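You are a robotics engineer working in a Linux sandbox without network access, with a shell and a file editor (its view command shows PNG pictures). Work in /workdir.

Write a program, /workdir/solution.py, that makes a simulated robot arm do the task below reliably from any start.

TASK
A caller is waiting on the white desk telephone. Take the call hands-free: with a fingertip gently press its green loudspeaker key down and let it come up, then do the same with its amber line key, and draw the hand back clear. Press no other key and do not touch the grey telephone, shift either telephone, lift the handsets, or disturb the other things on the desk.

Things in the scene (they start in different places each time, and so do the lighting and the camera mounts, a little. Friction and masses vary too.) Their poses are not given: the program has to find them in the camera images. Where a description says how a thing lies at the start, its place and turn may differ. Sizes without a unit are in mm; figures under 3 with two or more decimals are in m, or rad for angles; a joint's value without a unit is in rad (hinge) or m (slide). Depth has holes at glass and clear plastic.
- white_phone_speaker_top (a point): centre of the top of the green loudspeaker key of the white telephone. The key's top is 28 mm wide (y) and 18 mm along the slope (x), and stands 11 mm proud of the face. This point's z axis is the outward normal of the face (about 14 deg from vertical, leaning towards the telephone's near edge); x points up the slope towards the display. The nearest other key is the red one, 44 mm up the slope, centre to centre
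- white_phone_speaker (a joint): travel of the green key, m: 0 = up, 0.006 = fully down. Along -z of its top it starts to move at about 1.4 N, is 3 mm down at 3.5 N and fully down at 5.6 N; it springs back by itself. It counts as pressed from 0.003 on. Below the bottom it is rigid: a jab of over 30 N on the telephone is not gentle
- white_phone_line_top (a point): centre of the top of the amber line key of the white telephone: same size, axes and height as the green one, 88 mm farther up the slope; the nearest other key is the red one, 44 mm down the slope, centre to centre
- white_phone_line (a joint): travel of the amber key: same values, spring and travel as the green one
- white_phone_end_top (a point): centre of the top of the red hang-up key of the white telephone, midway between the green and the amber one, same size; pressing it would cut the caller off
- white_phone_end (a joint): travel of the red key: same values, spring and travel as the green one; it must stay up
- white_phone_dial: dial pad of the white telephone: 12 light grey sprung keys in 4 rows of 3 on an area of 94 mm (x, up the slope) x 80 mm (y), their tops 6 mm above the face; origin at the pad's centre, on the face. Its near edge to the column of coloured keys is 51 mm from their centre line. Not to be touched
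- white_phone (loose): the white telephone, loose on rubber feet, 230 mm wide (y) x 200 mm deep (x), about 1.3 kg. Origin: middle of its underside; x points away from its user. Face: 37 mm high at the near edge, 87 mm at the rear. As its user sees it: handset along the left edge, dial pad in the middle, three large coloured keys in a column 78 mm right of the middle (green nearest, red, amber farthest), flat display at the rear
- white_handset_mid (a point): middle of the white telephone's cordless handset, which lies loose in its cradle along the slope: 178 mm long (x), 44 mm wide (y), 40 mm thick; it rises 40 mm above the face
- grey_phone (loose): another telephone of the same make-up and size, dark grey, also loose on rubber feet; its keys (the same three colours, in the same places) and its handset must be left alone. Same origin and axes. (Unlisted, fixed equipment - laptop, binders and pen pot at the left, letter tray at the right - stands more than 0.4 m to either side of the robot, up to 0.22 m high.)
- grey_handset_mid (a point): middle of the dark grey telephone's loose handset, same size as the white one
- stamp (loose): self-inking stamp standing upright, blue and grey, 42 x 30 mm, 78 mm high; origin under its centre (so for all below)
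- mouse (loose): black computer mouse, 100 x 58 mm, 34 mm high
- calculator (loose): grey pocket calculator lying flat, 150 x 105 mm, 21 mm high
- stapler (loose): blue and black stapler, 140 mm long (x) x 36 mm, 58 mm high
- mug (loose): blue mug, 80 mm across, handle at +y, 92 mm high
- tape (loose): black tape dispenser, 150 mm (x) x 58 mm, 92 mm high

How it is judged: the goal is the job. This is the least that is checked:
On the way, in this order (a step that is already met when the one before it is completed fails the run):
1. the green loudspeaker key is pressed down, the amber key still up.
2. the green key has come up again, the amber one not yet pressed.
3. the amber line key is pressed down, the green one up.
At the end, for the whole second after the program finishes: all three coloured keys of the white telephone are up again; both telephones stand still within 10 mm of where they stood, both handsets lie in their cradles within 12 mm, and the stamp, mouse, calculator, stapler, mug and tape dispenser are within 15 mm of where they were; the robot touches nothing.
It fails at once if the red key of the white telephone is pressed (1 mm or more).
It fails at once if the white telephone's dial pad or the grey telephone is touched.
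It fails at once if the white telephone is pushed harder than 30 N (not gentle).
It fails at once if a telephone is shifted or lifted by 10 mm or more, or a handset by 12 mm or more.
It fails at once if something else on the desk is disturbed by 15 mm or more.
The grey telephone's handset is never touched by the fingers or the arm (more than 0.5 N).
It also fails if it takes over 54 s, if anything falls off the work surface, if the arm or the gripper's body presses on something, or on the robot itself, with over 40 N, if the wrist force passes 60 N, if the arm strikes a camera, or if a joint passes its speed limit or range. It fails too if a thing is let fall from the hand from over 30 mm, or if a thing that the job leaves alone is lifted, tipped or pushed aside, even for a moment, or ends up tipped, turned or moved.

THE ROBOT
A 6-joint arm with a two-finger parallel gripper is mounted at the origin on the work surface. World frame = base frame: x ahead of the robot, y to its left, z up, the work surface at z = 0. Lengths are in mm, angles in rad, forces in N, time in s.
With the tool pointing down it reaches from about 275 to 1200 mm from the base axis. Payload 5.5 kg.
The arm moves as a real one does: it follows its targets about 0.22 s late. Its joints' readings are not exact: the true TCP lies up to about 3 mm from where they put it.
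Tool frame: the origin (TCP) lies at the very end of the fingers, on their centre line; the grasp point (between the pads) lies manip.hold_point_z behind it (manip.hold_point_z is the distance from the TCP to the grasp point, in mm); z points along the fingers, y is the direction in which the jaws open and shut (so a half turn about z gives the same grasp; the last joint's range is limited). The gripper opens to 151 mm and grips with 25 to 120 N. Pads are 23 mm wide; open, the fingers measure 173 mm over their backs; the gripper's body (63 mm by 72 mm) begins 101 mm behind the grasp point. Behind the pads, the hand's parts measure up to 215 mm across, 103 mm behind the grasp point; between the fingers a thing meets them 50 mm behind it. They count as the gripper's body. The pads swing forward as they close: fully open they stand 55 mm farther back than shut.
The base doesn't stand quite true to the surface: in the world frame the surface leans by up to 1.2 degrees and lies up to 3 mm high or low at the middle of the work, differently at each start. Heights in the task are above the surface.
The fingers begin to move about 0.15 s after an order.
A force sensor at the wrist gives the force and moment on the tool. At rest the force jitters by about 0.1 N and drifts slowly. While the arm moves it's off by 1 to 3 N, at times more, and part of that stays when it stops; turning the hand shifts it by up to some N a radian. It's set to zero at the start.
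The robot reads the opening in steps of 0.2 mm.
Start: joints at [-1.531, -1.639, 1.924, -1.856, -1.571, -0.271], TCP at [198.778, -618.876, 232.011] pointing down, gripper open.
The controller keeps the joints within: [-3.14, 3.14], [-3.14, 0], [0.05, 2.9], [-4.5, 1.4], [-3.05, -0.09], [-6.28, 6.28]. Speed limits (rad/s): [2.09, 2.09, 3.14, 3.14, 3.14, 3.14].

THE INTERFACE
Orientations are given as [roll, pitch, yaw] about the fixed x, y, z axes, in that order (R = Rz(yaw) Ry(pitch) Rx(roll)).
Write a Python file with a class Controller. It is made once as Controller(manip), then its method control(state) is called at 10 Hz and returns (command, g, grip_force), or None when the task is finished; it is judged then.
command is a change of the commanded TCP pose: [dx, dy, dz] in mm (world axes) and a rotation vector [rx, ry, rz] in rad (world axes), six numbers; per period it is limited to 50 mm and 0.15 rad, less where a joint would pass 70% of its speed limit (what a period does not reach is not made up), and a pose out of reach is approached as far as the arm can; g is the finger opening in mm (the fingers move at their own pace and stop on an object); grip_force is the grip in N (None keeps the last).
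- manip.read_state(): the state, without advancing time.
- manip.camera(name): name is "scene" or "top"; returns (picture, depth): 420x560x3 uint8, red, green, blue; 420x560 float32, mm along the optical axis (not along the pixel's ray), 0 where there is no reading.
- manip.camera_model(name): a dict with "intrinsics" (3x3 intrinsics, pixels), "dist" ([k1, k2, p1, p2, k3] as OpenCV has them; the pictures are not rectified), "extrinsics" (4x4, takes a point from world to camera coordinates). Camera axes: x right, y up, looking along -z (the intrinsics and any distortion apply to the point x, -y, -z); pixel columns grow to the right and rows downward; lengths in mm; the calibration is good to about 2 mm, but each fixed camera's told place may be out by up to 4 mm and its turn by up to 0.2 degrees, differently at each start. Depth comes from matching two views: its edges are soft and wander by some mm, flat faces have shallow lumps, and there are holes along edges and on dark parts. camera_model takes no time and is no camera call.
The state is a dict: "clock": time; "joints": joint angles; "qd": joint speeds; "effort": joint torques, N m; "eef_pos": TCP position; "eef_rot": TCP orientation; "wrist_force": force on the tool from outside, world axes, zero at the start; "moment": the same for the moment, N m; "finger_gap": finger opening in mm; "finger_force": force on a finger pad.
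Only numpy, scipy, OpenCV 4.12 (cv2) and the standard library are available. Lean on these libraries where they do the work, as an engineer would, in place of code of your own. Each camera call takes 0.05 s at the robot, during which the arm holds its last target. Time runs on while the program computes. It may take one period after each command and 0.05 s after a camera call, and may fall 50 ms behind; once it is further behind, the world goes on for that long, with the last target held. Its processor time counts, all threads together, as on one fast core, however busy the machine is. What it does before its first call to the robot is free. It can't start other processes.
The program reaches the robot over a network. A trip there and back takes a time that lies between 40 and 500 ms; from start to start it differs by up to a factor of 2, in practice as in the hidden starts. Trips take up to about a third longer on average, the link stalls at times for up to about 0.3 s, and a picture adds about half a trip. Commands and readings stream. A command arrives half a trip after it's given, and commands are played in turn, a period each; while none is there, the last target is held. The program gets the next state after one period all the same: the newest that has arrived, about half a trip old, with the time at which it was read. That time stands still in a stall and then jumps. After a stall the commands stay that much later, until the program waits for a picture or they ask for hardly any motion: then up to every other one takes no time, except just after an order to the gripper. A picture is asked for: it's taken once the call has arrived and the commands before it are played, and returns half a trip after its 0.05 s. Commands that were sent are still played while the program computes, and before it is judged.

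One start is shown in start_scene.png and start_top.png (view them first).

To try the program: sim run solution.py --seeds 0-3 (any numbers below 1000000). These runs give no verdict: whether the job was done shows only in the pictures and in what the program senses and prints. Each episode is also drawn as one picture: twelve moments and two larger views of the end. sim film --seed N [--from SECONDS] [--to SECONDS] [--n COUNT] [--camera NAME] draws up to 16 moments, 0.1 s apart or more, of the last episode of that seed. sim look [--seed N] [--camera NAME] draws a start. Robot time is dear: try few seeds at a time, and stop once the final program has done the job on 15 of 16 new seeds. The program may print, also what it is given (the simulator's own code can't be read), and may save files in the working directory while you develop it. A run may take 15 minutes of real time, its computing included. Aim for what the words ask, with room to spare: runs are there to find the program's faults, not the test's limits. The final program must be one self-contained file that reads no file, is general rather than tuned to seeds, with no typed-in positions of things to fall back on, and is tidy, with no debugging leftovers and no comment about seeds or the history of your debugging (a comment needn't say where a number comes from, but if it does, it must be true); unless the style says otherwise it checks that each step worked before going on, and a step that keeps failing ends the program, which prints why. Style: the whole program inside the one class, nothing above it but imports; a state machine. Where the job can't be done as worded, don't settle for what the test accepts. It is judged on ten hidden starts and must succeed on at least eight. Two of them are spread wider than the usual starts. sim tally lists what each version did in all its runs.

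View /workdir/start_scene.png

View /workdir/start_top.png

```bash
cd /workdir; ls -la; sim --help; sim run --help; sim look --help; sim film --help; nproc
```

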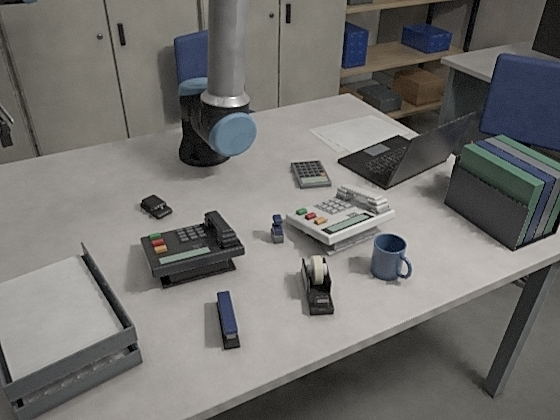

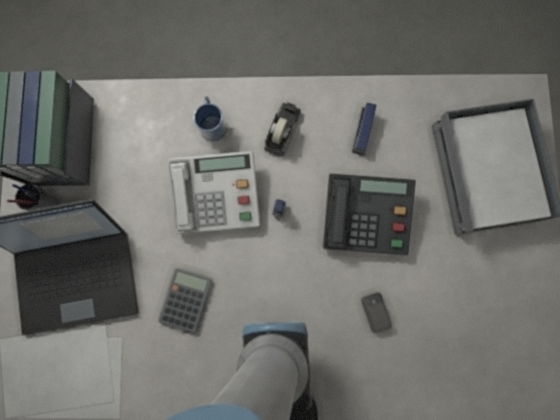

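```text
total 624
drwxr-xr-x  3 agent agent   4096 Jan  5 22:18 .
drwxr-xr-x 23 root  root    4096 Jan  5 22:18 ..
drwxr-xr-x  2 agent agent   4096 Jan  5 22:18 pics
-rw-r--r--  1 agent agent 348256 Jan  1  1970 start_scene.png
-rw-r--r--  1 agent agent 274284 Jan  1  1970 start_top.png
usage: sim [-h] {run,look,film,tally} ...

positional arguments:
  {run,look,film,tally}

options:
  -h, --help            show this help message and exit
usage: sim run [-h] [--seeds SEEDS] [--film] program

positional arguments:
  program

options:
  -h, --help     show this help message and exit
  --seeds SEEDS
  --film
usage: sim look [-h] [--seed SEED] [--camera CAMERA]

options:
  -h, --help       show this help message and exit
  --seed SEED
  --camera CAMERA
usage: sim film [-h] [--seed SEED] [--from START] [--to STOP] [--n N]
                [--camera CAMERA]

options:
  -h, --help       show this help message and exit
  --seed SEED
  --from START
  --to STOP
  --n N
  --camera CAMERA
4
```

```bash
cd /workdir; mkdir -p data; cat > cap.py <<'E'
import numpy as np, pickle, time, os
class Controller:
    def __init__(s, manip):
        s.m=manip
    def control(s, st):
        d={'st':st,'hp':s.m.hold_point_z}
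        for n in ('top','scene'):
            d[n]=[s.m.camera(n) for _ in range(2)]; d[n+'_m']=s.m.camera_model(n)
        d['st2']=s.m.read_state()
        f='data/c%08d.pkl'%(int(d['top'][0][0].sum())%10**8)
        pickle.dump(d,open(f,'wb')); print(f, st['clock'], d['st2']['clock'])
        return None
E
sim run cap.py --seeds 0-11; ls data pics; python -c "
import pickle,glob
d=pickle.load(open(glob.glob('data/*')[0],'rb'))
for k in ('st','hp','top_m','scene_m'):print(d[k])"
```

```text
seed 0: ran (1.91 s)
  peaks (forces smoothed over 0.04 s; joint_speed as a share of its limit): {'wrist_N': 0.04, 'joint_speed': 0.0}
  printed:
    data/c75887761.pkl 0.0 0.575
seed 1: ran (1.97 s)
  peaks (forces smoothed over 0.04 s; joint_speed as a share of its limit): {'wrist_N': 0.04, 'joint_speed': 0.0}
  printed:
    data/c75973978.pkl 0.0 0.6333
seed 2: ran (1.94 s)
  peaks (forces smoothed over 0.04 s; joint_speed as a share of its limit): {'wrist_N': 0.04, 'joint_speed': 0.0}
  printed:
    data/c67964515.pkl 0.0 0.6083
seed 3: ran (2.26 s)
  peaks (forces smoothed over 0.04 s; joint_speed as a share of its limit): {'wrist_N': 0.03, 'joint_speed': 0.0}
  printed:
    data/c74560280.pkl 0.0 0.9
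seed 4: ran (2.14 s)
  peaks (forces smoothed over 0.04 s; joint_speed as a share of its limit): {'wrist_N': 0.05, 'joint_speed': 0.0}
  printed:
    data/c74861348.pkl 0.0 0.7917
seed 5: ran (2.2 s)
  peaks (forces smoothed over 0.04 s; joint_speed as a share of its limit): {'wrist_N': 0.04, 'joint_speed': 0.0}
  printed:
    data/c68248106.pkl 0.0 0.8417
seed 6: ran (2.23 s)
  peaks (forces smoothed over 0.04 s; joint_speed as a share of its limit): {'wrist_N': 0.04, 'joint_speed': 0.0}
  printed:
    data/c69345822.pkl 0.0 0.8667
seed 7: ran (2.15 s)
  peaks (forces smoothed over 0.04 s; joint_speed as a share of its limit): {'wrist_N': 0.04, 'joint_speed': 0.0}
  printed:
    data/c73971631.pkl 0.0 0.8
seed 8: ran (2.05 s)
  peaks (forces smoothed over 0.04 s; joint_speed as a share of its limit): {'wrist_N': 0.04, 'joint_speed': 0.0}
  printed:
    data/c71485404.pkl 0.0 0.7083
seed 9: ran (2.07 s)
  peaks (forces smoothed over 0.04 s; joint_speed as a share of its limit): {'wrist_N': 0.07, 'joint_speed': 0.0}
  printed:
    data/c73571060.pkl 0.0 0.725
seed 10: ran (1.92 s)
  peaks (forces smoothed over 0.04 s; joint_speed as a share of its limit): {'wrist_N': 0.03, 'joint_speed': 0.0}
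  printed:
    data/c69562643.pkl 0.0 0.5833
seed 11: ran (2.29 s)
  peaks (forces smoothed over 0.04 s; joint_speed as a share of its limit): {'wrist_N': 0.03, 'joint_speed': 0.0}
  printed:
    data/c80311117.pkl 0.0 0.925
12 run
data:
c67964515.pkl
c68248106.pkl
c69345822.pkl
c69562643.pkl
c71485404.pkl
c73571060.pkl
c73971631.pkl
c74560280.pkl
c74861348.pkl
c75887761.pkl
c75973978.pkl
c80311117.pkl

pics:
{'clock': 0.0, 'joints': array([-1.53099857, -1.63868673,  1.92420215, -1.85629274, -1.5707942 ,
       -0.27100748]), 'qd': array([ 7.90345911e-04,  3.32871136e-04,  1.11352164e-03, -7.72731438e-04,
        6.65232782e-04,  2.23143493e-05]), 'effort': array([ 2.72145364e-01, -3.93341252e+01, -4.73514894e+01, -4.55938889e+00,
        4.02179937e-02,  3.91631188e-04]), 'eef_pos': array([ 198.78149162, -618.872602  ,  232.0002549 ]), 'eef_rot': array([-3.14158552e+00,  1.77452661e-05, -1.25999109e+00]), 'wrist_force': array([0., 0., 0.]), 'moment': array([-0.00909983,  0.0058589 ,  0.00499881]), 'finger_force': 0.0, 'finger_gap': 150.72}
18.0
{'intrinsics': array([[434.55358974,   0.        , 275.78050758],
       [  0.        , 434.55358974, 211.06438248],
       [  0.        ,   0.        ,   1.        ]]), 'dist': array([-0.02418271,  0.        ,  0.        ,  0.        ,  0.        ]), 'extrinsics': array([[ 2.48170557e-02, -9.99688518e-01,  2.64201337e-03,
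        -3.87536492e+01],
       [ 9.94924424e-01,  2.49564147e-02,  9.74811167e-02,
        -5.13018659e+02],
       [-9.75166883e-02,  2.09409321e-04,  9.95233868e-01,
        -1.19567128e+03],
       [ 0.00000000e+00,  0.00000000e+00,  0.00000000e+00,
         1.00000000e+00]])}
{'intrinsics': array([[488.58184647,   0.        , 270.21819238],
       [  0.        , 488.58184647, 206.02940869],
       [  0.        ,   0.        ,   1.        ]]), 'dist': array([0.00132043, 0.        , 0.        , 0.        , 0.        ]), 'extrinsics': array([[ 4.58893164e-01,  8.88486399e-01,  2.99714151e-03,
        -2.50187718e+02],
       [-5.17040856e-01,  2.64299419e-01,  8.14134246e-01,
         2.31737229e+02],
       [ 7.22555062e-01, -3.75150284e-01,  5.80668965e-01,
        -1.74442722e+03],
       [ 0.00000000e+00,  0.00000000e+00,  0.00000000e+00,
         1.00000000e+00]])}
```

```bash
cd /workdir; i=0; for n in 75887761 75973978 67964515 74560280 74861348 68248106 69345822 73971631 71485404 73571060 69562643 80311117; do mv data/c$n.pkl data/s$i.pkl; i=$((i+1)); done
python -c "
import pickle,cv2,numpy as np
D=[pickle.load(open(f'data/s{i}.pkl','rb')) for i in range(12)]
for n in ('top','scene'):
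  cv2.imwrite(f'm_{n}.png',np.vstack([np.hstack([d[n][0][0] for d in D[r*3:r*3+3]]) for r in range(4)])[...,::-1])
"
```

View /workdir/m_top.png

View /workdir/m_scene.png

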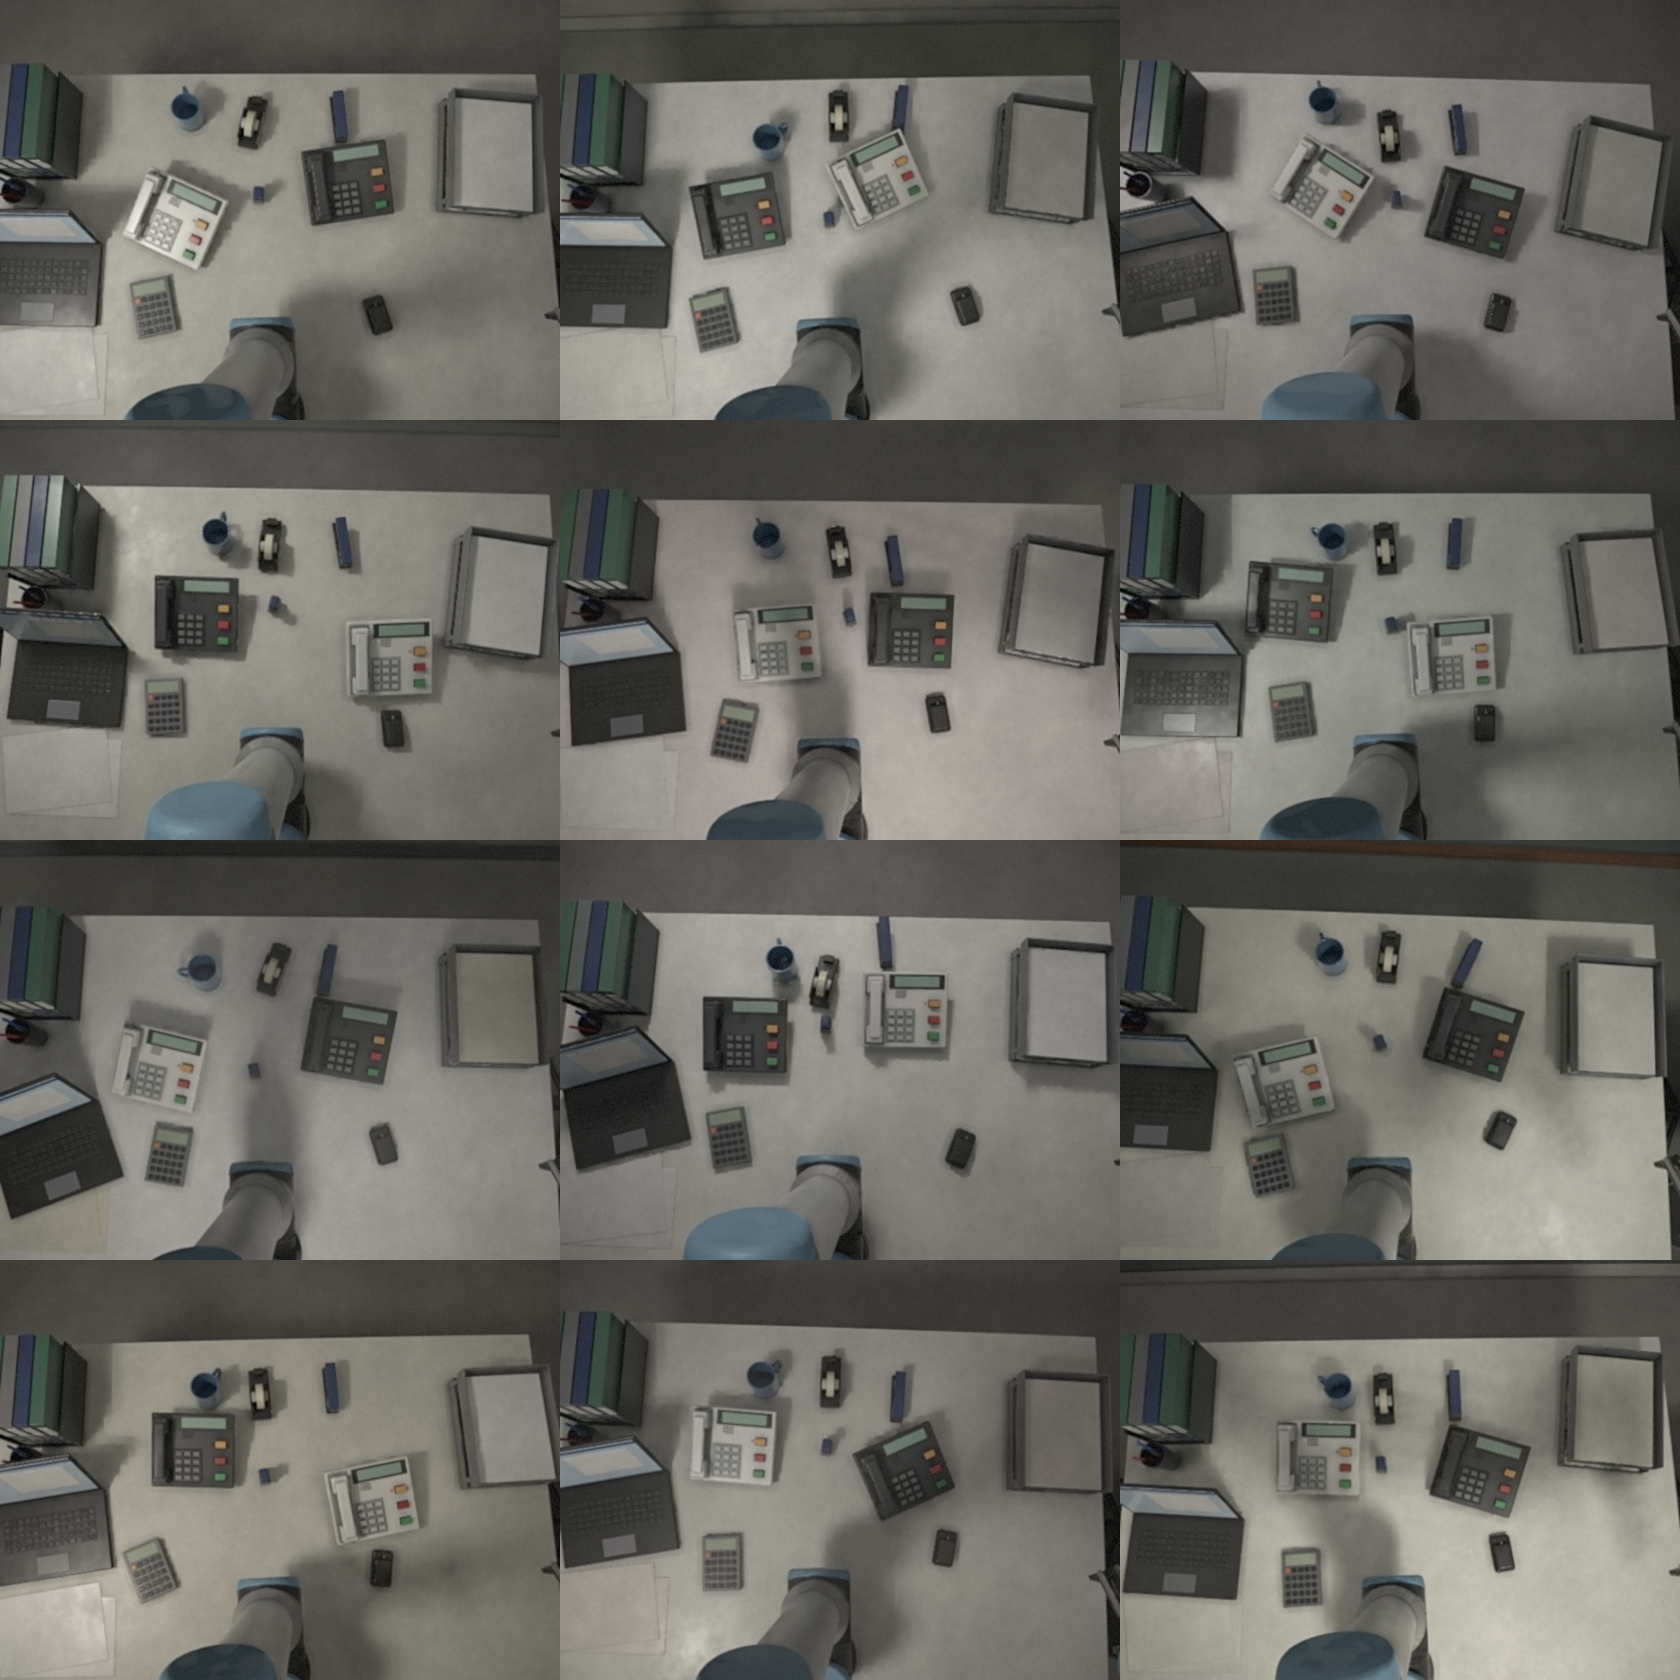

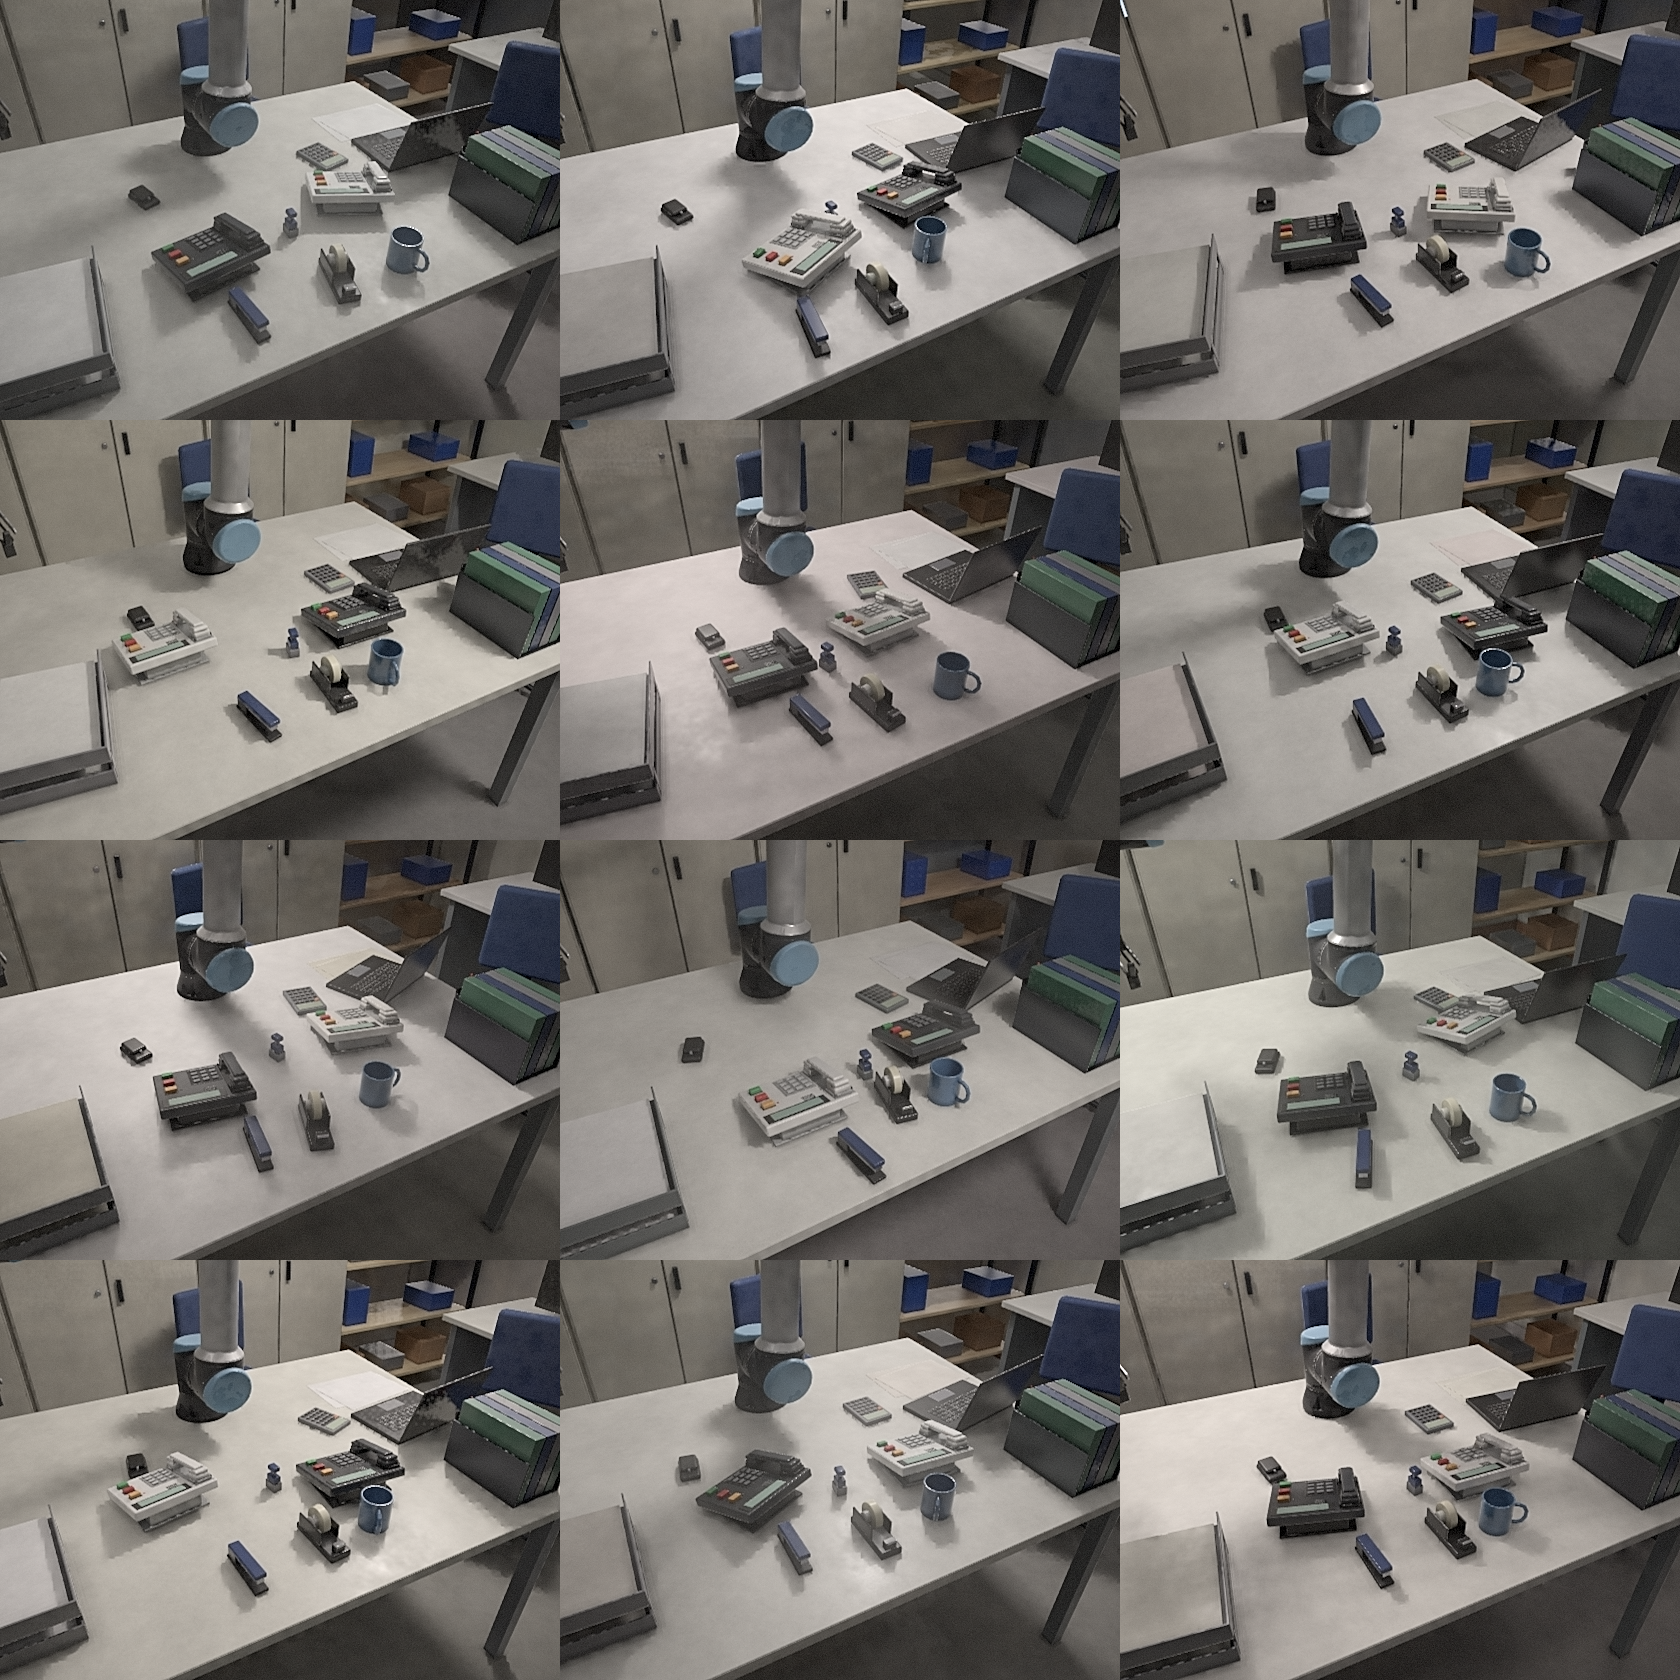

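```bash
cd /workdir; cat > an.py <<'E'
import pickle,cv2,numpy as np
np.set_printoptions(precision=2,suppress=True,linewidth=170)
D=[pickle.load(open(f'data/s{i}.pkl','rb')) for i in range(12)]
def rays(m):
    u,v=np.meshgrid(np.arange(560.),np.arange(420.))
    p=cv2.undistortPoints(np.stack([u,v],-1).reshape(-1,1,2),m['intrinsics'],m['dist']).reshape(420,560,2)
    T=np.linalg.inv(m['extrinsics'])
    return T[:3,3], np.dstack([p[...,0],-p[...,1],-np.ones((420,560))])@T[:3,:3].T
def proj(m,P):
    P=np.atleast_2d(P);c=(P@m['extrinsics'][:3,:3].T+m['extrinsics'][:3,3])*[1,-1,-1]
    return cv2.projectPoints(c,np.zeros(3),np.zeros(3),m['intrinsics'],m['dist'])[0][:,0]
if __name__=='__main__':
  tiles=[]
  for i,d in enumerate(D):
    row=[]
    for n in ('top','scene'):
        o,r=rays(d[n+'_m']);im,z=d[n][0];P=o+r*z[...,None]
        k=(z>0)&(abs(P[...,2])<20)&(P[...,0]>200)&(P[...,0]<750)&(abs(P[...,1])<400)
        Q=P[k];A=np.c_[Q[:,:2]-[500,0],np.ones(len(Q))];w=np.ones(len(Q),bool)
        for t in (8,4,3,3):
            c=np.linalg.lstsq(A[w],Q[w,2],rcond=None)[0];e=Q[:,2]-A@c;w=abs(e)<t
        z2=d[n][1][1]
        print(i,n,o,'plane',np.degrees(c[:2]),c[2].round(1),'sd',e[w].std().round(2),'frame',np.median(abs(z-z2)[k]).round(2))
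        hsv=cv2.cvtColor(im,cv2.COLOR_RGB2HSV)
        ch=im.max(2).astype(int)-im.min(2)
        m=(ch>30)&((hsv[...,0]<85)|(hsv[...,0]>165))&(abs(P[...,1])<430)&(P[...,2]>35)&(P[...,2]<110)&(P[...,0]>250)&(hsv[...,1]>80)
        N,L,S,C=cv2.connectedComponentsWithStats(m.astype(np.uint8))
        am=[]
        for j in range(1,N):
            if S[j,4]>10:
                p=P[L==j].mean(0);h=np.median(hsv[L==j],0)
                if i<4:print('    ',S[j,4],h,p,'h',(p[2]-c@[p[0]-500,p[1],1]).round(1))
                if h[0]<6 or h[0]>165: am.append((im[int(C[j,1])-14:int(C[j,1])+14,int(C[j,0])-14:int(C[j,0])+14].mean(),p))
        if n=='top':pc=max(am,key=lambda a:a[0])[1]
        u,v=proj(d[n+'_m'],pc)[0].astype(int)
        row.append(cv2.resize(im[v-30:v+30,u-30:u+30,::-1],None,fx=5,fy=5,interpolation=0))
        if n=='top':row.append(cv2.resize(cv2.applyColorMap(np.clip((P[v-30:v+30,u-30:u+30,2]-30)*4,0,255).astype(np.uint8),cv2.COLORMAP_TURBO),None,fx=5,fy=5,interpolation=0))
    tiles.append(np.hstack(row))
  cv2.imwrite('z.png',np.vstack([np.hstack(tiles[2*r:2*r+2]) for r in range(5)]))
E
python an.py
```

View /workdir/z.png

```text
0 top [ 357.77  -31.67 1206.84] plane [-0.07  0.73] 7.8 sd 1.58 frame 2.36
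     87 [ 16. 102. 142.] [ 634.52 -291.96   76.89] h 73.0
     81 [  1. 107. 119.] [ 592.31 -297.84   66.34] h 62.5
     48 [ 16.  87. 174.] [496.06 168.31  84.67] h 74.8
     14 [  4.   84.  109.5] [458.95 182.01  71.27] h 61.2
0 scene [1480.87 -499.68  852.56] plane [-0.25  0.76] 10.6 sd 1.56 frame 3.1
     23 [  6. 120. 112.] [459.81 185.96  77.45] h 64.2
     14 [ 15. 104.  95.] [497.38 166.11  87.15] h 74.3
     115 [  3. 100. 117.] [ 603.95 -296.33   71.45] h 65.2
1 top [ 362.67   -7.08 1229.6 ] plane [-1.09  0.14] 0.7 sd 1.6 frame 2.45
     74 [ 17.   99.5 139. ] [ 664.56 -189.83   71.69] h 74.6
     66 [  3.  113.  111.5] [ 625.84 -207.96   62.94] h 65.2
     91 [ 17.  98. 152.] [551.85 184.74  72.79] h 72.7
     89 [  2. 107. 131.] [509.91 178.29  63.19] h 62.3
1 scene [1495.93 -511.26  803.56] plane [-0.85  0.09] -1.3 sd 1.56 frame 3.08
     30 [  1.  161.5  62. ] [522.04 169.33  62.26] h 63.6
     24 [ 15.  134.5  68. ] [563.72 173.13  71.97] h 74.0
     69 [  1. 119. 116.] [ 635.01 -216.45   59.96] h 63.6
     67 [ 15. 102. 131.] [ 676.85 -199.78   72.55] h 76.8
2 top [ 347.67   -7.57 1228.94] plane [0.27 0.82] -1.8 sd 1.59 frame 2.43
     70 [ 17.  102.  135.5] [570.76 112.42  75.67] h 75.5
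     55 [  2. 107. 104.] [534.63 135.72  65.82] h 65.5
     74 [ 16. 100. 123.] [ 528.93 -314.19   69.46] h 75.6
     56 [  1.  108.5  95.5] [ 487.67 -301.97   60.24] h 66.4
2 scene [1497.55 -497.29  839.52] plane [0.31 1.05] -5.0 sd 1.56 frame 3.2
     96 [ 11.  114.5 111.5] [545.47 127.93  67.61] h 70.0
     119 [  9. 118. 102.] [ 495.05 -303.92   55.49] h 66.1
3 top [ 340.87  -14.51 1225.59] plane [1.1  0.22] -1.8 sd 1.59 frame 2.47
     90 [ 17.  100.5 140. ] [568.18 148.82  73.58] h 73.5
     79 [  1. 114. 117.] [525.25 149.48  63.53] h 64.3
     19 [ 63.  85. 116.] [481.93 150.55  54.75] h 56.3
     83 [ 17. 104. 122.] [ 464.77 -378.58   70.12] h 74.1
     70 [  2. 126.  95.] [ 421.98 -380.73   59.85] h 64.6
     23 [63. 92. 96.] [ 380.53 -382.65   50.9 ] h 56.5
3 scene [1482.19 -506.4   858.53] plane [1.18 0.22] -1.5 sd 1.55 frame 3.07
     129 [ 10. 103. 133.] [545.96 149.81  63.39] h 63.4
     140 [ 11.  112.  138.5] [ 449.87 -380.5    63.59] h 67.6
4 top [ 357.47  -16.88 1236.23] plane [-0.78 -0.22] 0.0 sd 1.6 frame 2.47
4 scene [1506.74 -472.85  835.54] plane [-0.78 -0.15] 7.5 sd 1.56 frame 3.13
5 top [ 351.68  -16.86 1217.53] plane [-0.12  1.  ] -3.0 sd 1.59 frame 2.45
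5 scene [1486.25 -518.02  832.49] plane [-0.11  0.92] -0.2 sd 1.54 frame 3.01
6 top [ 396.7   -26.67 1223.51] plane [-0.88  0.04] 2.0 sd 1.58 frame 2.41
6 scene [1493.77 -500.57  835.4 ] plane [-0.78  0.24] 2.5 sd 1.56 frame 3.14
7 top [ 328.28  -36.45 1209.79] plane [0.58 0.89] 0.0 sd 1.58 frame 2.38
7 scene [1467.67 -522.29  819.92] plane [0.45 0.96] 4.1 sd 1.54 frame 3.03
8 top [ 381.78    3.68 1221.85] plane [-0.46 -0.09] 4.1 sd 1.59 frame 2.4
8 scene [1518.38 -490.78  811.22] plane [-0.34 -0.3 ] -6.3 sd 1.55 frame 3.18
9 top [ 366.94   -0.79 1232.04] plane [-0.83 -0.43] -2.1 sd 1.59 frame 2.42
9 scene [1500.41 -478.33  818.81] plane [-0.77 -0.26] 0.3 sd 1.56 frame 2.99
10 top [ 394.78  -25.69 1240.08] plane [-0.85  0.57] 2.0 sd 1.59 frame 2.46
10 scene [1495.07 -493.38  825.02] plane [-0.64  0.54] 0.2 sd 1.55 frame 3.05
11 top [ 339.74   -7.77 1232.58] plane [ 0.28 -0.41] -0.7 sd 1.6 frame 2.46
11 scene [1469.09 -468.72  849.9 ] plane [ 0.32 -0.37] -5.9 sd 1.57 frame 3.09
```

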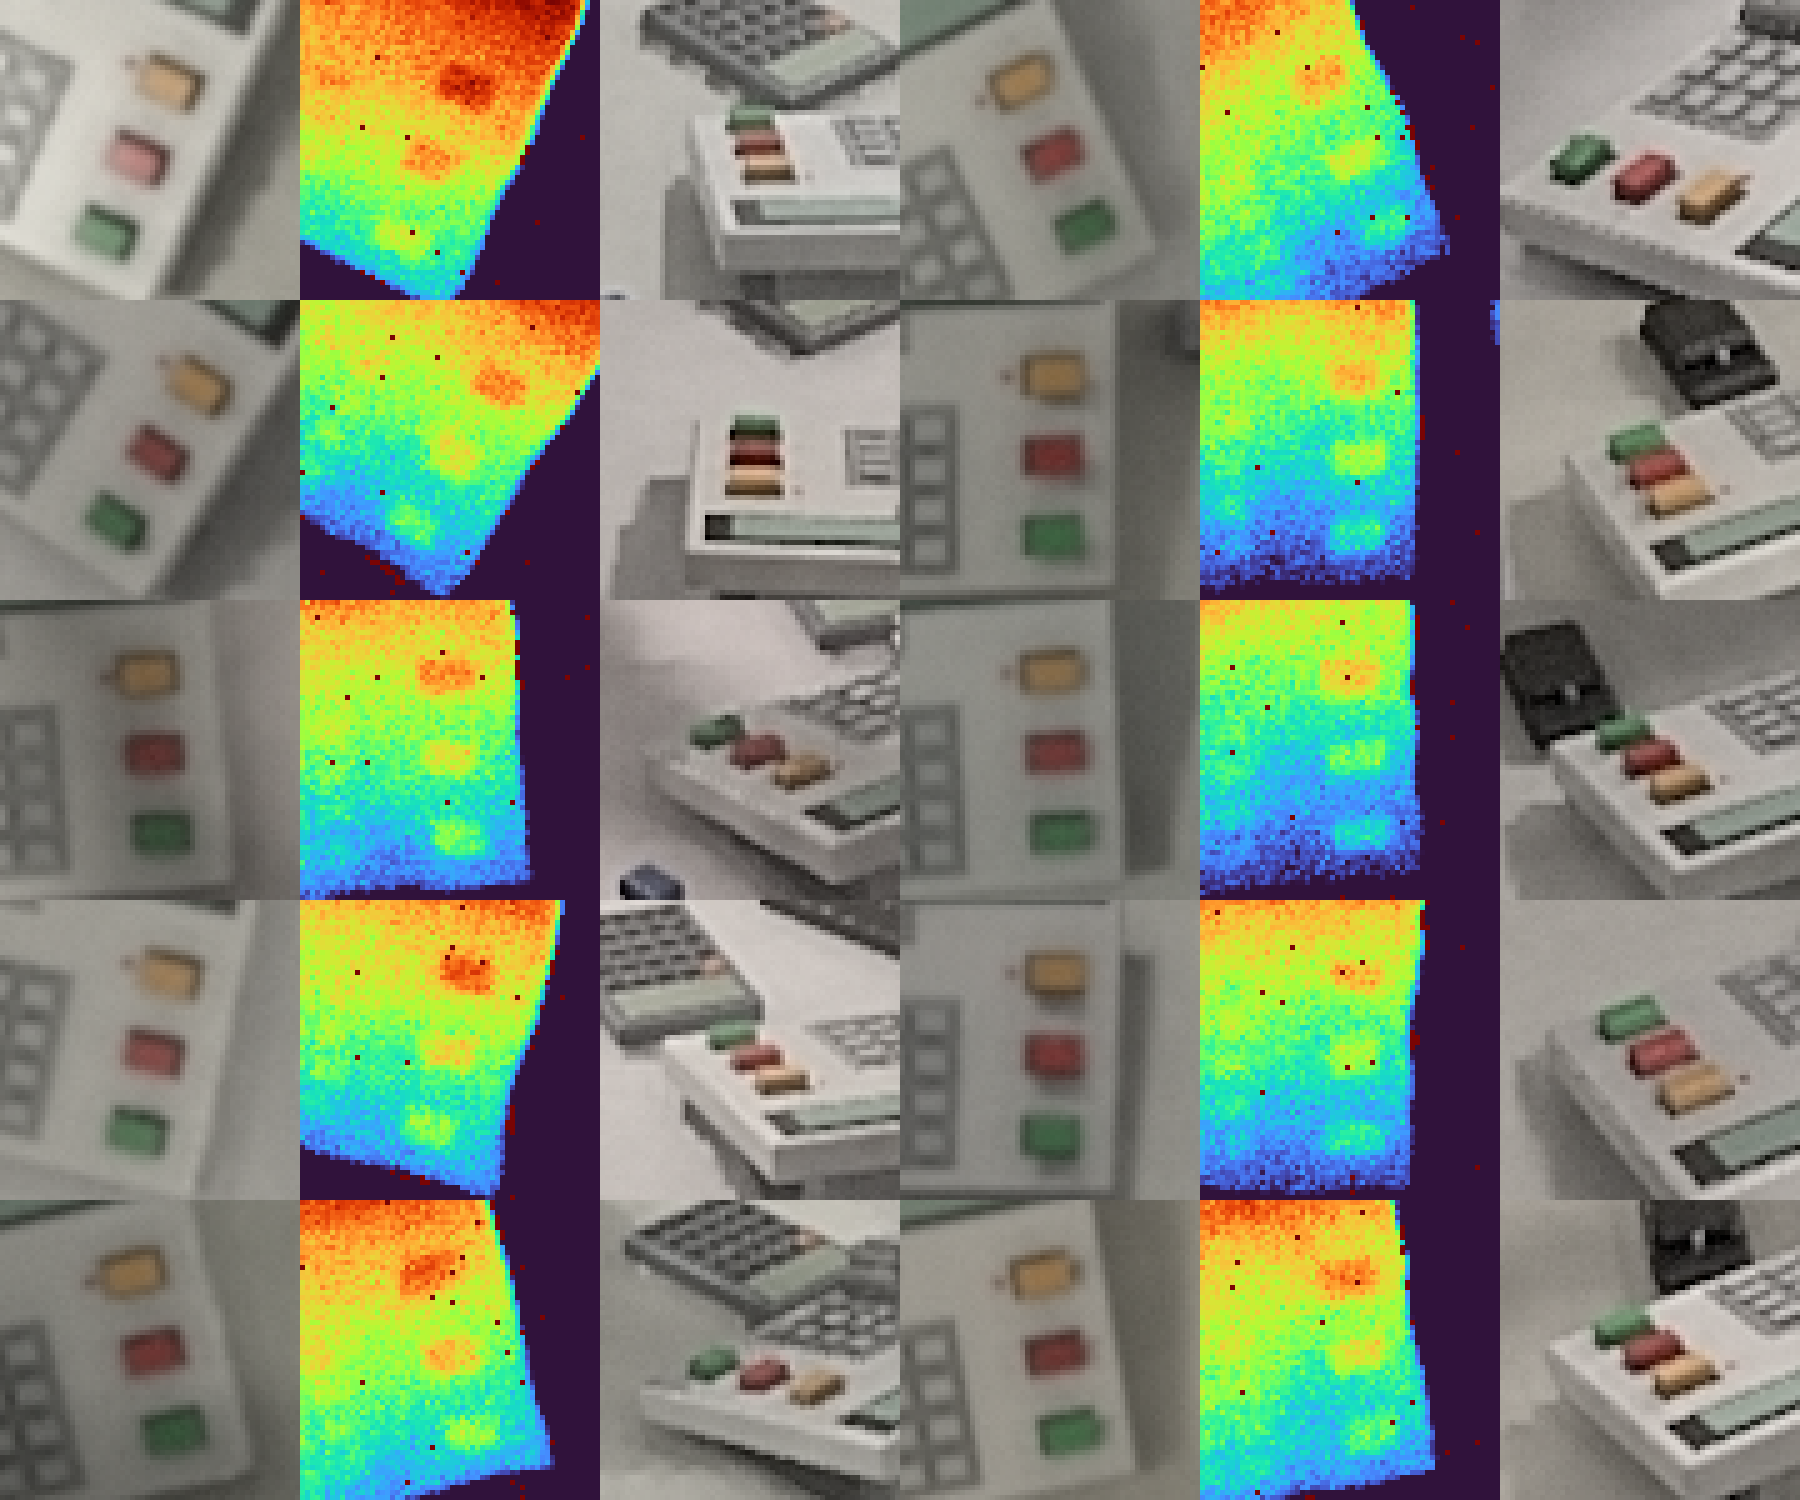

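```bash
cd /workdir; cat > base.py <<'E'
import itertools

import cv2
import numpy as np
from scipy import ndimage
from scipy.spatial.transform import Rotation


class Controller:
    KEY_PITCH = 44.0
    KEY_PROUD = 11.0
    FACE_SLOPE = np.arctan2(87 - 37, 200)
    KEY_HUES = {"green": 143, "red": 25, "amber": 75}  # CIELAB hue angles, degrees

    def __init__(self, manip):
        self.manip = manip
        self.eye, self.rays = self.camera_rays(manip.camera_model("top"))

    # ---- Vision ----

    @staticmethod
    def camera_rays(model):
        """The camera's place, and each pixel's world ray per mm of depth."""
        pixels = np.dstack(np.meshgrid(np.arange(560.0), np.arange(420.0)))
        flat = cv2.undistortPoints(pixels.reshape(-1, 1, 2), np.asarray(model["intrinsics"]),
                                   np.asarray(model["dist"])).reshape(pixels.shape)
        rays = np.dstack([flat, np.ones(flat.shape[:2])]) * [1, -1, -1]
        to_world = np.linalg.inv(model["extrinsics"])
        return to_world[:3, 3], rays @ to_world[:3, :3].T

    @staticmethod
    def fit_desk(cloud):
        """Coefficients (a, b, c) of the desk's plane z = a x + b y + c, or None."""
        points = cloud[::3, ::3].reshape(-1, 3)
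        points = points[(abs(points[:, 2]) < 25) & (points[:, 0] > 150) & (abs(points[:, 1]) < 450)]
        design = np.c_[points[:, :2], np.ones(len(points))]
        inliers = np.ones(len(points), bool)
        for tolerance in (10, 6, 5, 5):
            if inliers.sum() < 500:
                return None
            plane = np.linalg.lstsq(design[inliers], points[inliers, 2], rcond=None)[0]
            inliers = abs(design @ plane - points[:, 2]) < tolerance
        return plane

    def find_keys(self, lab, cloud, height):
        """For each key colour, the (centre, lightness) of each key-sized patch of it."""
        tint = lab[..., 1:] - np.median(lab[abs(height) < 5][::10, 1:], axis=0)
        tint = tint[..., 0] + 1j * tint[..., 1]
        level = ndimage.binary_dilation((height > 35) & (height < 100), iterations=2)
        keys = {}
        for colour, hue in self.KEY_HUES.items():
            match = tint * np.exp(-1j * np.radians(hue))
            labels, _ = ndimage.label(level & (match.real > 6) & (abs(match.imag) < 0.45 * match.real))
            keys[colour] = []
            for label, box in enumerate(ndimage.find_objects(labels), 1):
                strength = np.where(labels[box] == label, match.real[box], 0)
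                patch = strength > 0.5 * strength.max()
                seen = patch & np.isfinite(height[box])
                if 20 <= patch.sum() <= 200 and seen.sum() >= 5:
                    ray = self.rays[box][patch].mean(axis=0)
                    centre = self.eye + ray * (np.median(cloud[box][seen, 2]) - self.eye[2]) / ray[2]
                    keys[colour].append((centre, np.median(lab[box][patch, 0])))
        return keys

    def find_white_phone(self, picture, depth):
        """The top of the white telephone's red key and the axes of its face, or None."""
        cloud = self.eye + self.rays * np.where(depth > 0, depth, np.nan)[..., None]
        desk = self.fit_desk(cloud)
        if desk is None:
            return None
        height = cloud[..., 2] - cloud[..., :2] @ desk[:2] - desk[2]
        lab = cv2.cvtColor(cv2.GaussianBlur(picture.astype(np.float32) / 255, (0, 0), 0.7),
                           cv2.COLOR_RGB2Lab)
        keys = self.find_keys(lab, cloud, height)
        raised = (height > 25) & (height < 100)
        points, lightness = cloud[raised], lab[raised, 0]

        phones = []
        for (green, _), (red, _), (amber, amber_lightness) in itertools.product(*keys.values()):
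            column = amber - green
            if (abs(np.linalg.norm(column) - 2 * self.KEY_PITCH) > 9
                    or np.linalg.norm((green + amber) / 2 - red) > 7):
                continue
            footing, _ = Rotation.align_vectors([[-desk[0], -desk[1], 1], column],
                                                [[0, 0, 1], [1, 0, 0]], weights=[1e6, 1])
            axes = (footing * Rotation.from_euler("y", -self.FACE_SLOPE)).as_matrix()
            centre = (green + red + amber) / 3
            x, y, z = ((points - centre) @ axes).T
            # The bare strip of face between the coloured keys and the dial pad.
            face = (abs(x) < 55) & (y > 22) & (y < 45) & (abs(z + self.KEY_PROUD) < 12)
            if face.sum() < 50:
                continue
            sight = centre - self.eye
            centre += sight * (np.median(z[face]) + self.KEY_PROUD) / (sight @ axes[:, 2])
            # In shade or glare alike, a white face is lighter than its amber key, a grey one darker.
            whiteness = np.median(lightness[face & (x > 20)]) - amber_lightness
            if getattr(self,'dbg',0): print('   ',centre,'w %.1f h %.1f len %.1f mid %.1f yaw %.0f'%(whiteness,centre[2]-centre[:2]@desk[:2]-desk[2],np.linalg.norm(column),np.linalg.norm((green + amber) / 2 - red),np.degrees(np.arctan2(axes[1,0],axes[0,0]))),[len(k) for k in keys.values()], (desk@[500,0,1]).round(1))
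            if whiteness > 0:
                phones.append((whiteness, centre, axes))
        return max(phones, key=lambda phone: phone[0])[1:] if phones else None
E
cat > tv.py <<'E'
from an import *
import base,time
for i,d in enumerate(D):
    class M: camera_model=lambda s,n:d[n+'_m']
    t=time.process_time();c=base.Controller(M());c.dbg=1;t1=time.process_time()
    for f in d['top']: r=c.find_white_phone(*f)
    print(i,r[0],t1-t,time.process_time()-t1)
E
python tv.py; python -c "import scipy;print(scipy.__version__)"
```

```text
    [ 591.53 -296.89   70.  ] w -21.8 h 65.9 len 87.6 mid 1.4 yaw 8 [2, 2, 2] 7.8
    [455.97 188.91  77.68] w 15.1 h 67.5 len 88.2 mid 0.6 yaw -25 [2, 2, 2] 7.8
    [ 591.42 -296.91   70.83] w -21.8 h 66.8 len 87.6 mid 1.2 yaw 8 [2, 2, 2] 7.8
    [456.07 189.11  76.95] w 15.3 h 66.7 len 87.9 mid 0.8 yaw -25 [2, 2, 2] 7.8
0 [456.07 189.11  76.95] 0.04789464700000012 0.18561872499999987
    [ 625.46 -207.91   64.35] w 14.6 h 66.5 len 87.4 mid 1.5 yaw 25 [4, 2, 2] 0.7
    [509.05 177.36  67.44] w -22.3 h 66.4 len 87.6 mid 1.6 yaw 9 [4, 2, 2] 0.7
    [ 625.33 -207.87   64.43] w 14.7 h 66.6 len 87.8 mid 1.7 yaw 25 [3, 2, 2] 0.8
    [508.93 177.09  68.18] w -22.6 h 67.1 len 87.6 mid 0.8 yaw 9 [3, 2, 2] 0.8
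1 [ 625.33 -207.87   64.43] 0.02346382799999991 0.06245491900000011
    [534.11 135.62  67.75] w 14.1 h 67.4 len 87.6 mid 0.5 yaw -32 [4, 2, 2] -1.7
    [ 487.72 -302.2    60.13] w -20.1 h 66.2 len 88.2 mid 1.6 yaw -15 [4, 2, 2] -1.7
    [534.21 135.72  67.62] w 14.1 h 67.3 len 87.5 mid 1.2 yaw -32 [3, 2, 2] -1.8
    [ 487.49 -302.22   60.71] w -20.7 h 66.7 len 88.1 mid 0.7 yaw -15 [3, 2, 2] -1.8
2 [534.21 135.72  67.62] 0.0224923159999999 0.07431114800000005
    [524.99 149.13  65.73] w -26.9 h 66.5 len 87.8 mid 0.7 yaw -1 [2, 2, 2] -1.8
    [ 422.09 -380.4    61.25] w 13.7 h 66.1 len 87.4 mid 0.3 yaw 3 [2, 2, 2] -1.8
    [525.1  149.11  65.64] w -27.0 h 66.5 len 87.7 mid 1.9 yaw -1 [2, 2, 2] -1.9
    [ 422.02 -380.39   61.7 ] w 13.9 h 66.5 len 87.5 mid 0.2 yaw 3 [2, 2, 2] -1.9
3 [ 422.02 -380.39   61.7 ] 0.024472160000000187 0.06379325399999991
    [ 510.05 -283.64   67.73] w -22.8 h 66.7 len 87.6 mid 0.2 yaw -1 [2, 2, 2] 0.1
    [480.24  78.91  66.86] w 8.0 h 66.8 len 87.3 mid 0.6 yaw 6 [2, 2, 2] 0.1
    [ 510.28 -283.72   67.37] w -22.7 h 66.3 len 87.7 mid 0.4 yaw -1 [2, 2, 2] 0.1
    [480.19  78.62  67.29] w 7.5 h 67.2 len 87.8 mid 0.7 yaw 5 [2, 2, 2] 0.1
4 [480.19  78.62  67.29] 0.02083641600000008 0.068169798
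    [569.99 198.08  67.02] w -15.9 h 66.7 len 88.3 mid 1.0 yaw -6 [2, 2, 2] -3.1
    [ 429.15 -247.33   58.74] w 14.0 h 66.1 len 87.4 mid 2.1 yaw 4 [2, 2, 2] -3.1
    [570.04 198.29  67.17] w -15.5 h 66.8 len 88.3 mid 0.9 yaw -6 [2, 2, 2] -3.1
    [ 429.23 -247.2    58.99] w 14.4 h 66.4 len 87.4 mid 1.9 yaw 4 [2, 2, 2] -3.1
5 [ 429.23 -247.2    58.99] 0.024292236999999828 0.06297230200000015
    [ 526.33 -290.6    68.06] w -19.7 h 66.6 len 88.2 mid 0.6 yaw -9 [2, 3, 2] 2.0
    [445.78 222.6   69.06] w 10.7 h 66.2 len 88.1 mid 0.7 yaw -13 [2, 3, 2] 2.0
    [ 526.28 -290.41   68.4 ] w -19.5 h 66.9 len 88.2 mid 1.0 yaw -9 [2, 3, 2] 2.0
    [445.87 222.71  68.28] w 10.7 h 65.4 len 88.9 mid 1.7 yaw -14 [2, 3, 2] 2.0
6 [445.87 222.71  68.28] 0.021477462000000003 0.06706050699999988
    [ 619.1  -259.77   63.9 ] w 14.4 h 66.5 len 88.7 mid 0.6 yaw 0 [2, 3, 2] 0.1
    [537.86 173.43  70.44] w -22.3 h 67.3 len 87.9 mid 0.9 yaw -0 [2, 3, 2] 0.1
    [ 619.   -259.7    64.26] w 14.6 h 66.8 len 88.7 mid 2.0 yaw 0 [2, 2, 2] 0.1
    [537.85 173.37  70.59] w -22.4 h 67.3 len 88.2 mid 1.5 yaw -0 [2, 2, 2] 0.1
7 [ 619.   -259.7    64.26] 0.02126055799999982 0.06321461200000011
    [ 532.58 -301.41   69.98] w -21.9 h 65.7 len 87.4 mid 1.4 yaw -16 [2, 2, 2] 4.0
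    [432.13 185.77  70.43] w 9.3 h 66.3 len 87.3 mid 1.2 yaw 16 [2, 2, 2] 4.0
    [ 532.45 -301.16   70.3 ] w -21.7 h 66.1 len 87.9 mid 2.4 yaw -16 [2, 2, 2] 4.1
    [432.07 185.7   70.38] w 9.6 h 66.0 len 87.3 mid 1.5 yaw 15 [2, 2, 2] 4.1
8 [432.07 185.7   70.38] 0.02103891800000013 0.06807379899999999
    [571.62 136.87  62.19] w -21.8 h 66.3 len 88.1 mid 0.5 yaw -3 [2, 2, 2] -2.1
    [ 438.43 -354.09   67.93] w 13.3 h 66.6 len 87.4 mid 0.2 yaw 10 [2, 2, 2] -2.1
    [571.63 137.22  62.66] w -21.9 h 66.8 len 88.0 mid 1.3 yaw -3 [2, 2, 2] -2.1
    [ 438.39 -353.9    68.75] w 13.3 h 67.3 len 86.6 mid 2.8 yaw 10 [2, 2, 2] -2.1
9 [ 438.39 -353.9    68.75] 0.022690297000000026 0.0642509790000001
    [541.59 183.18  69.52] w 13.5 h 66.4 len 87.7 mid 1.6 yaw -3 [2, 2, 2] 2.0
    [ 523.71 -295.51   65.96] w -21.2 h 67.3 len 86.6 mid 1.9 yaw 25 [2, 2, 2] 2.0
    [541.68 183.27  69.98] w 13.7 h 66.8 len 87.7 mid 0.5 yaw -3 [2, 2, 2] 1.9
    [ 523.7  -295.6    65.64] w -20.9 h 67.0 len 86.8 mid 1.7 yaw 24 [2, 2, 2] 1.9
10 [541.68 183.27  69.98] 0.02060965399999981 0.06518187200000014
    [538.29 139.37  65.51] w 8.3 h 67.1 len 87.4 mid 2.1 yaw -2 [2, 2, 2] -0.7
    [ 477.76 -292.58   67.21] w -20.6 h 66.0 len 87.8 mid 1.8 yaw -17 [2, 2, 2] -0.7
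    [538.23 139.47  65.52] w 8.4 h 67.1 len 87.2 mid 1.0 yaw -2 [2, 2, 2] -0.7
    [ 477.69 -292.62   67.39] w -21.0 h 66.1 len 87.7 mid 2.4 yaw -17 [2, 2, 2] -0.7
11 [538.23 139.47  65.52] 0.021219992000000243 0.0627000449999997
1.16.1
```

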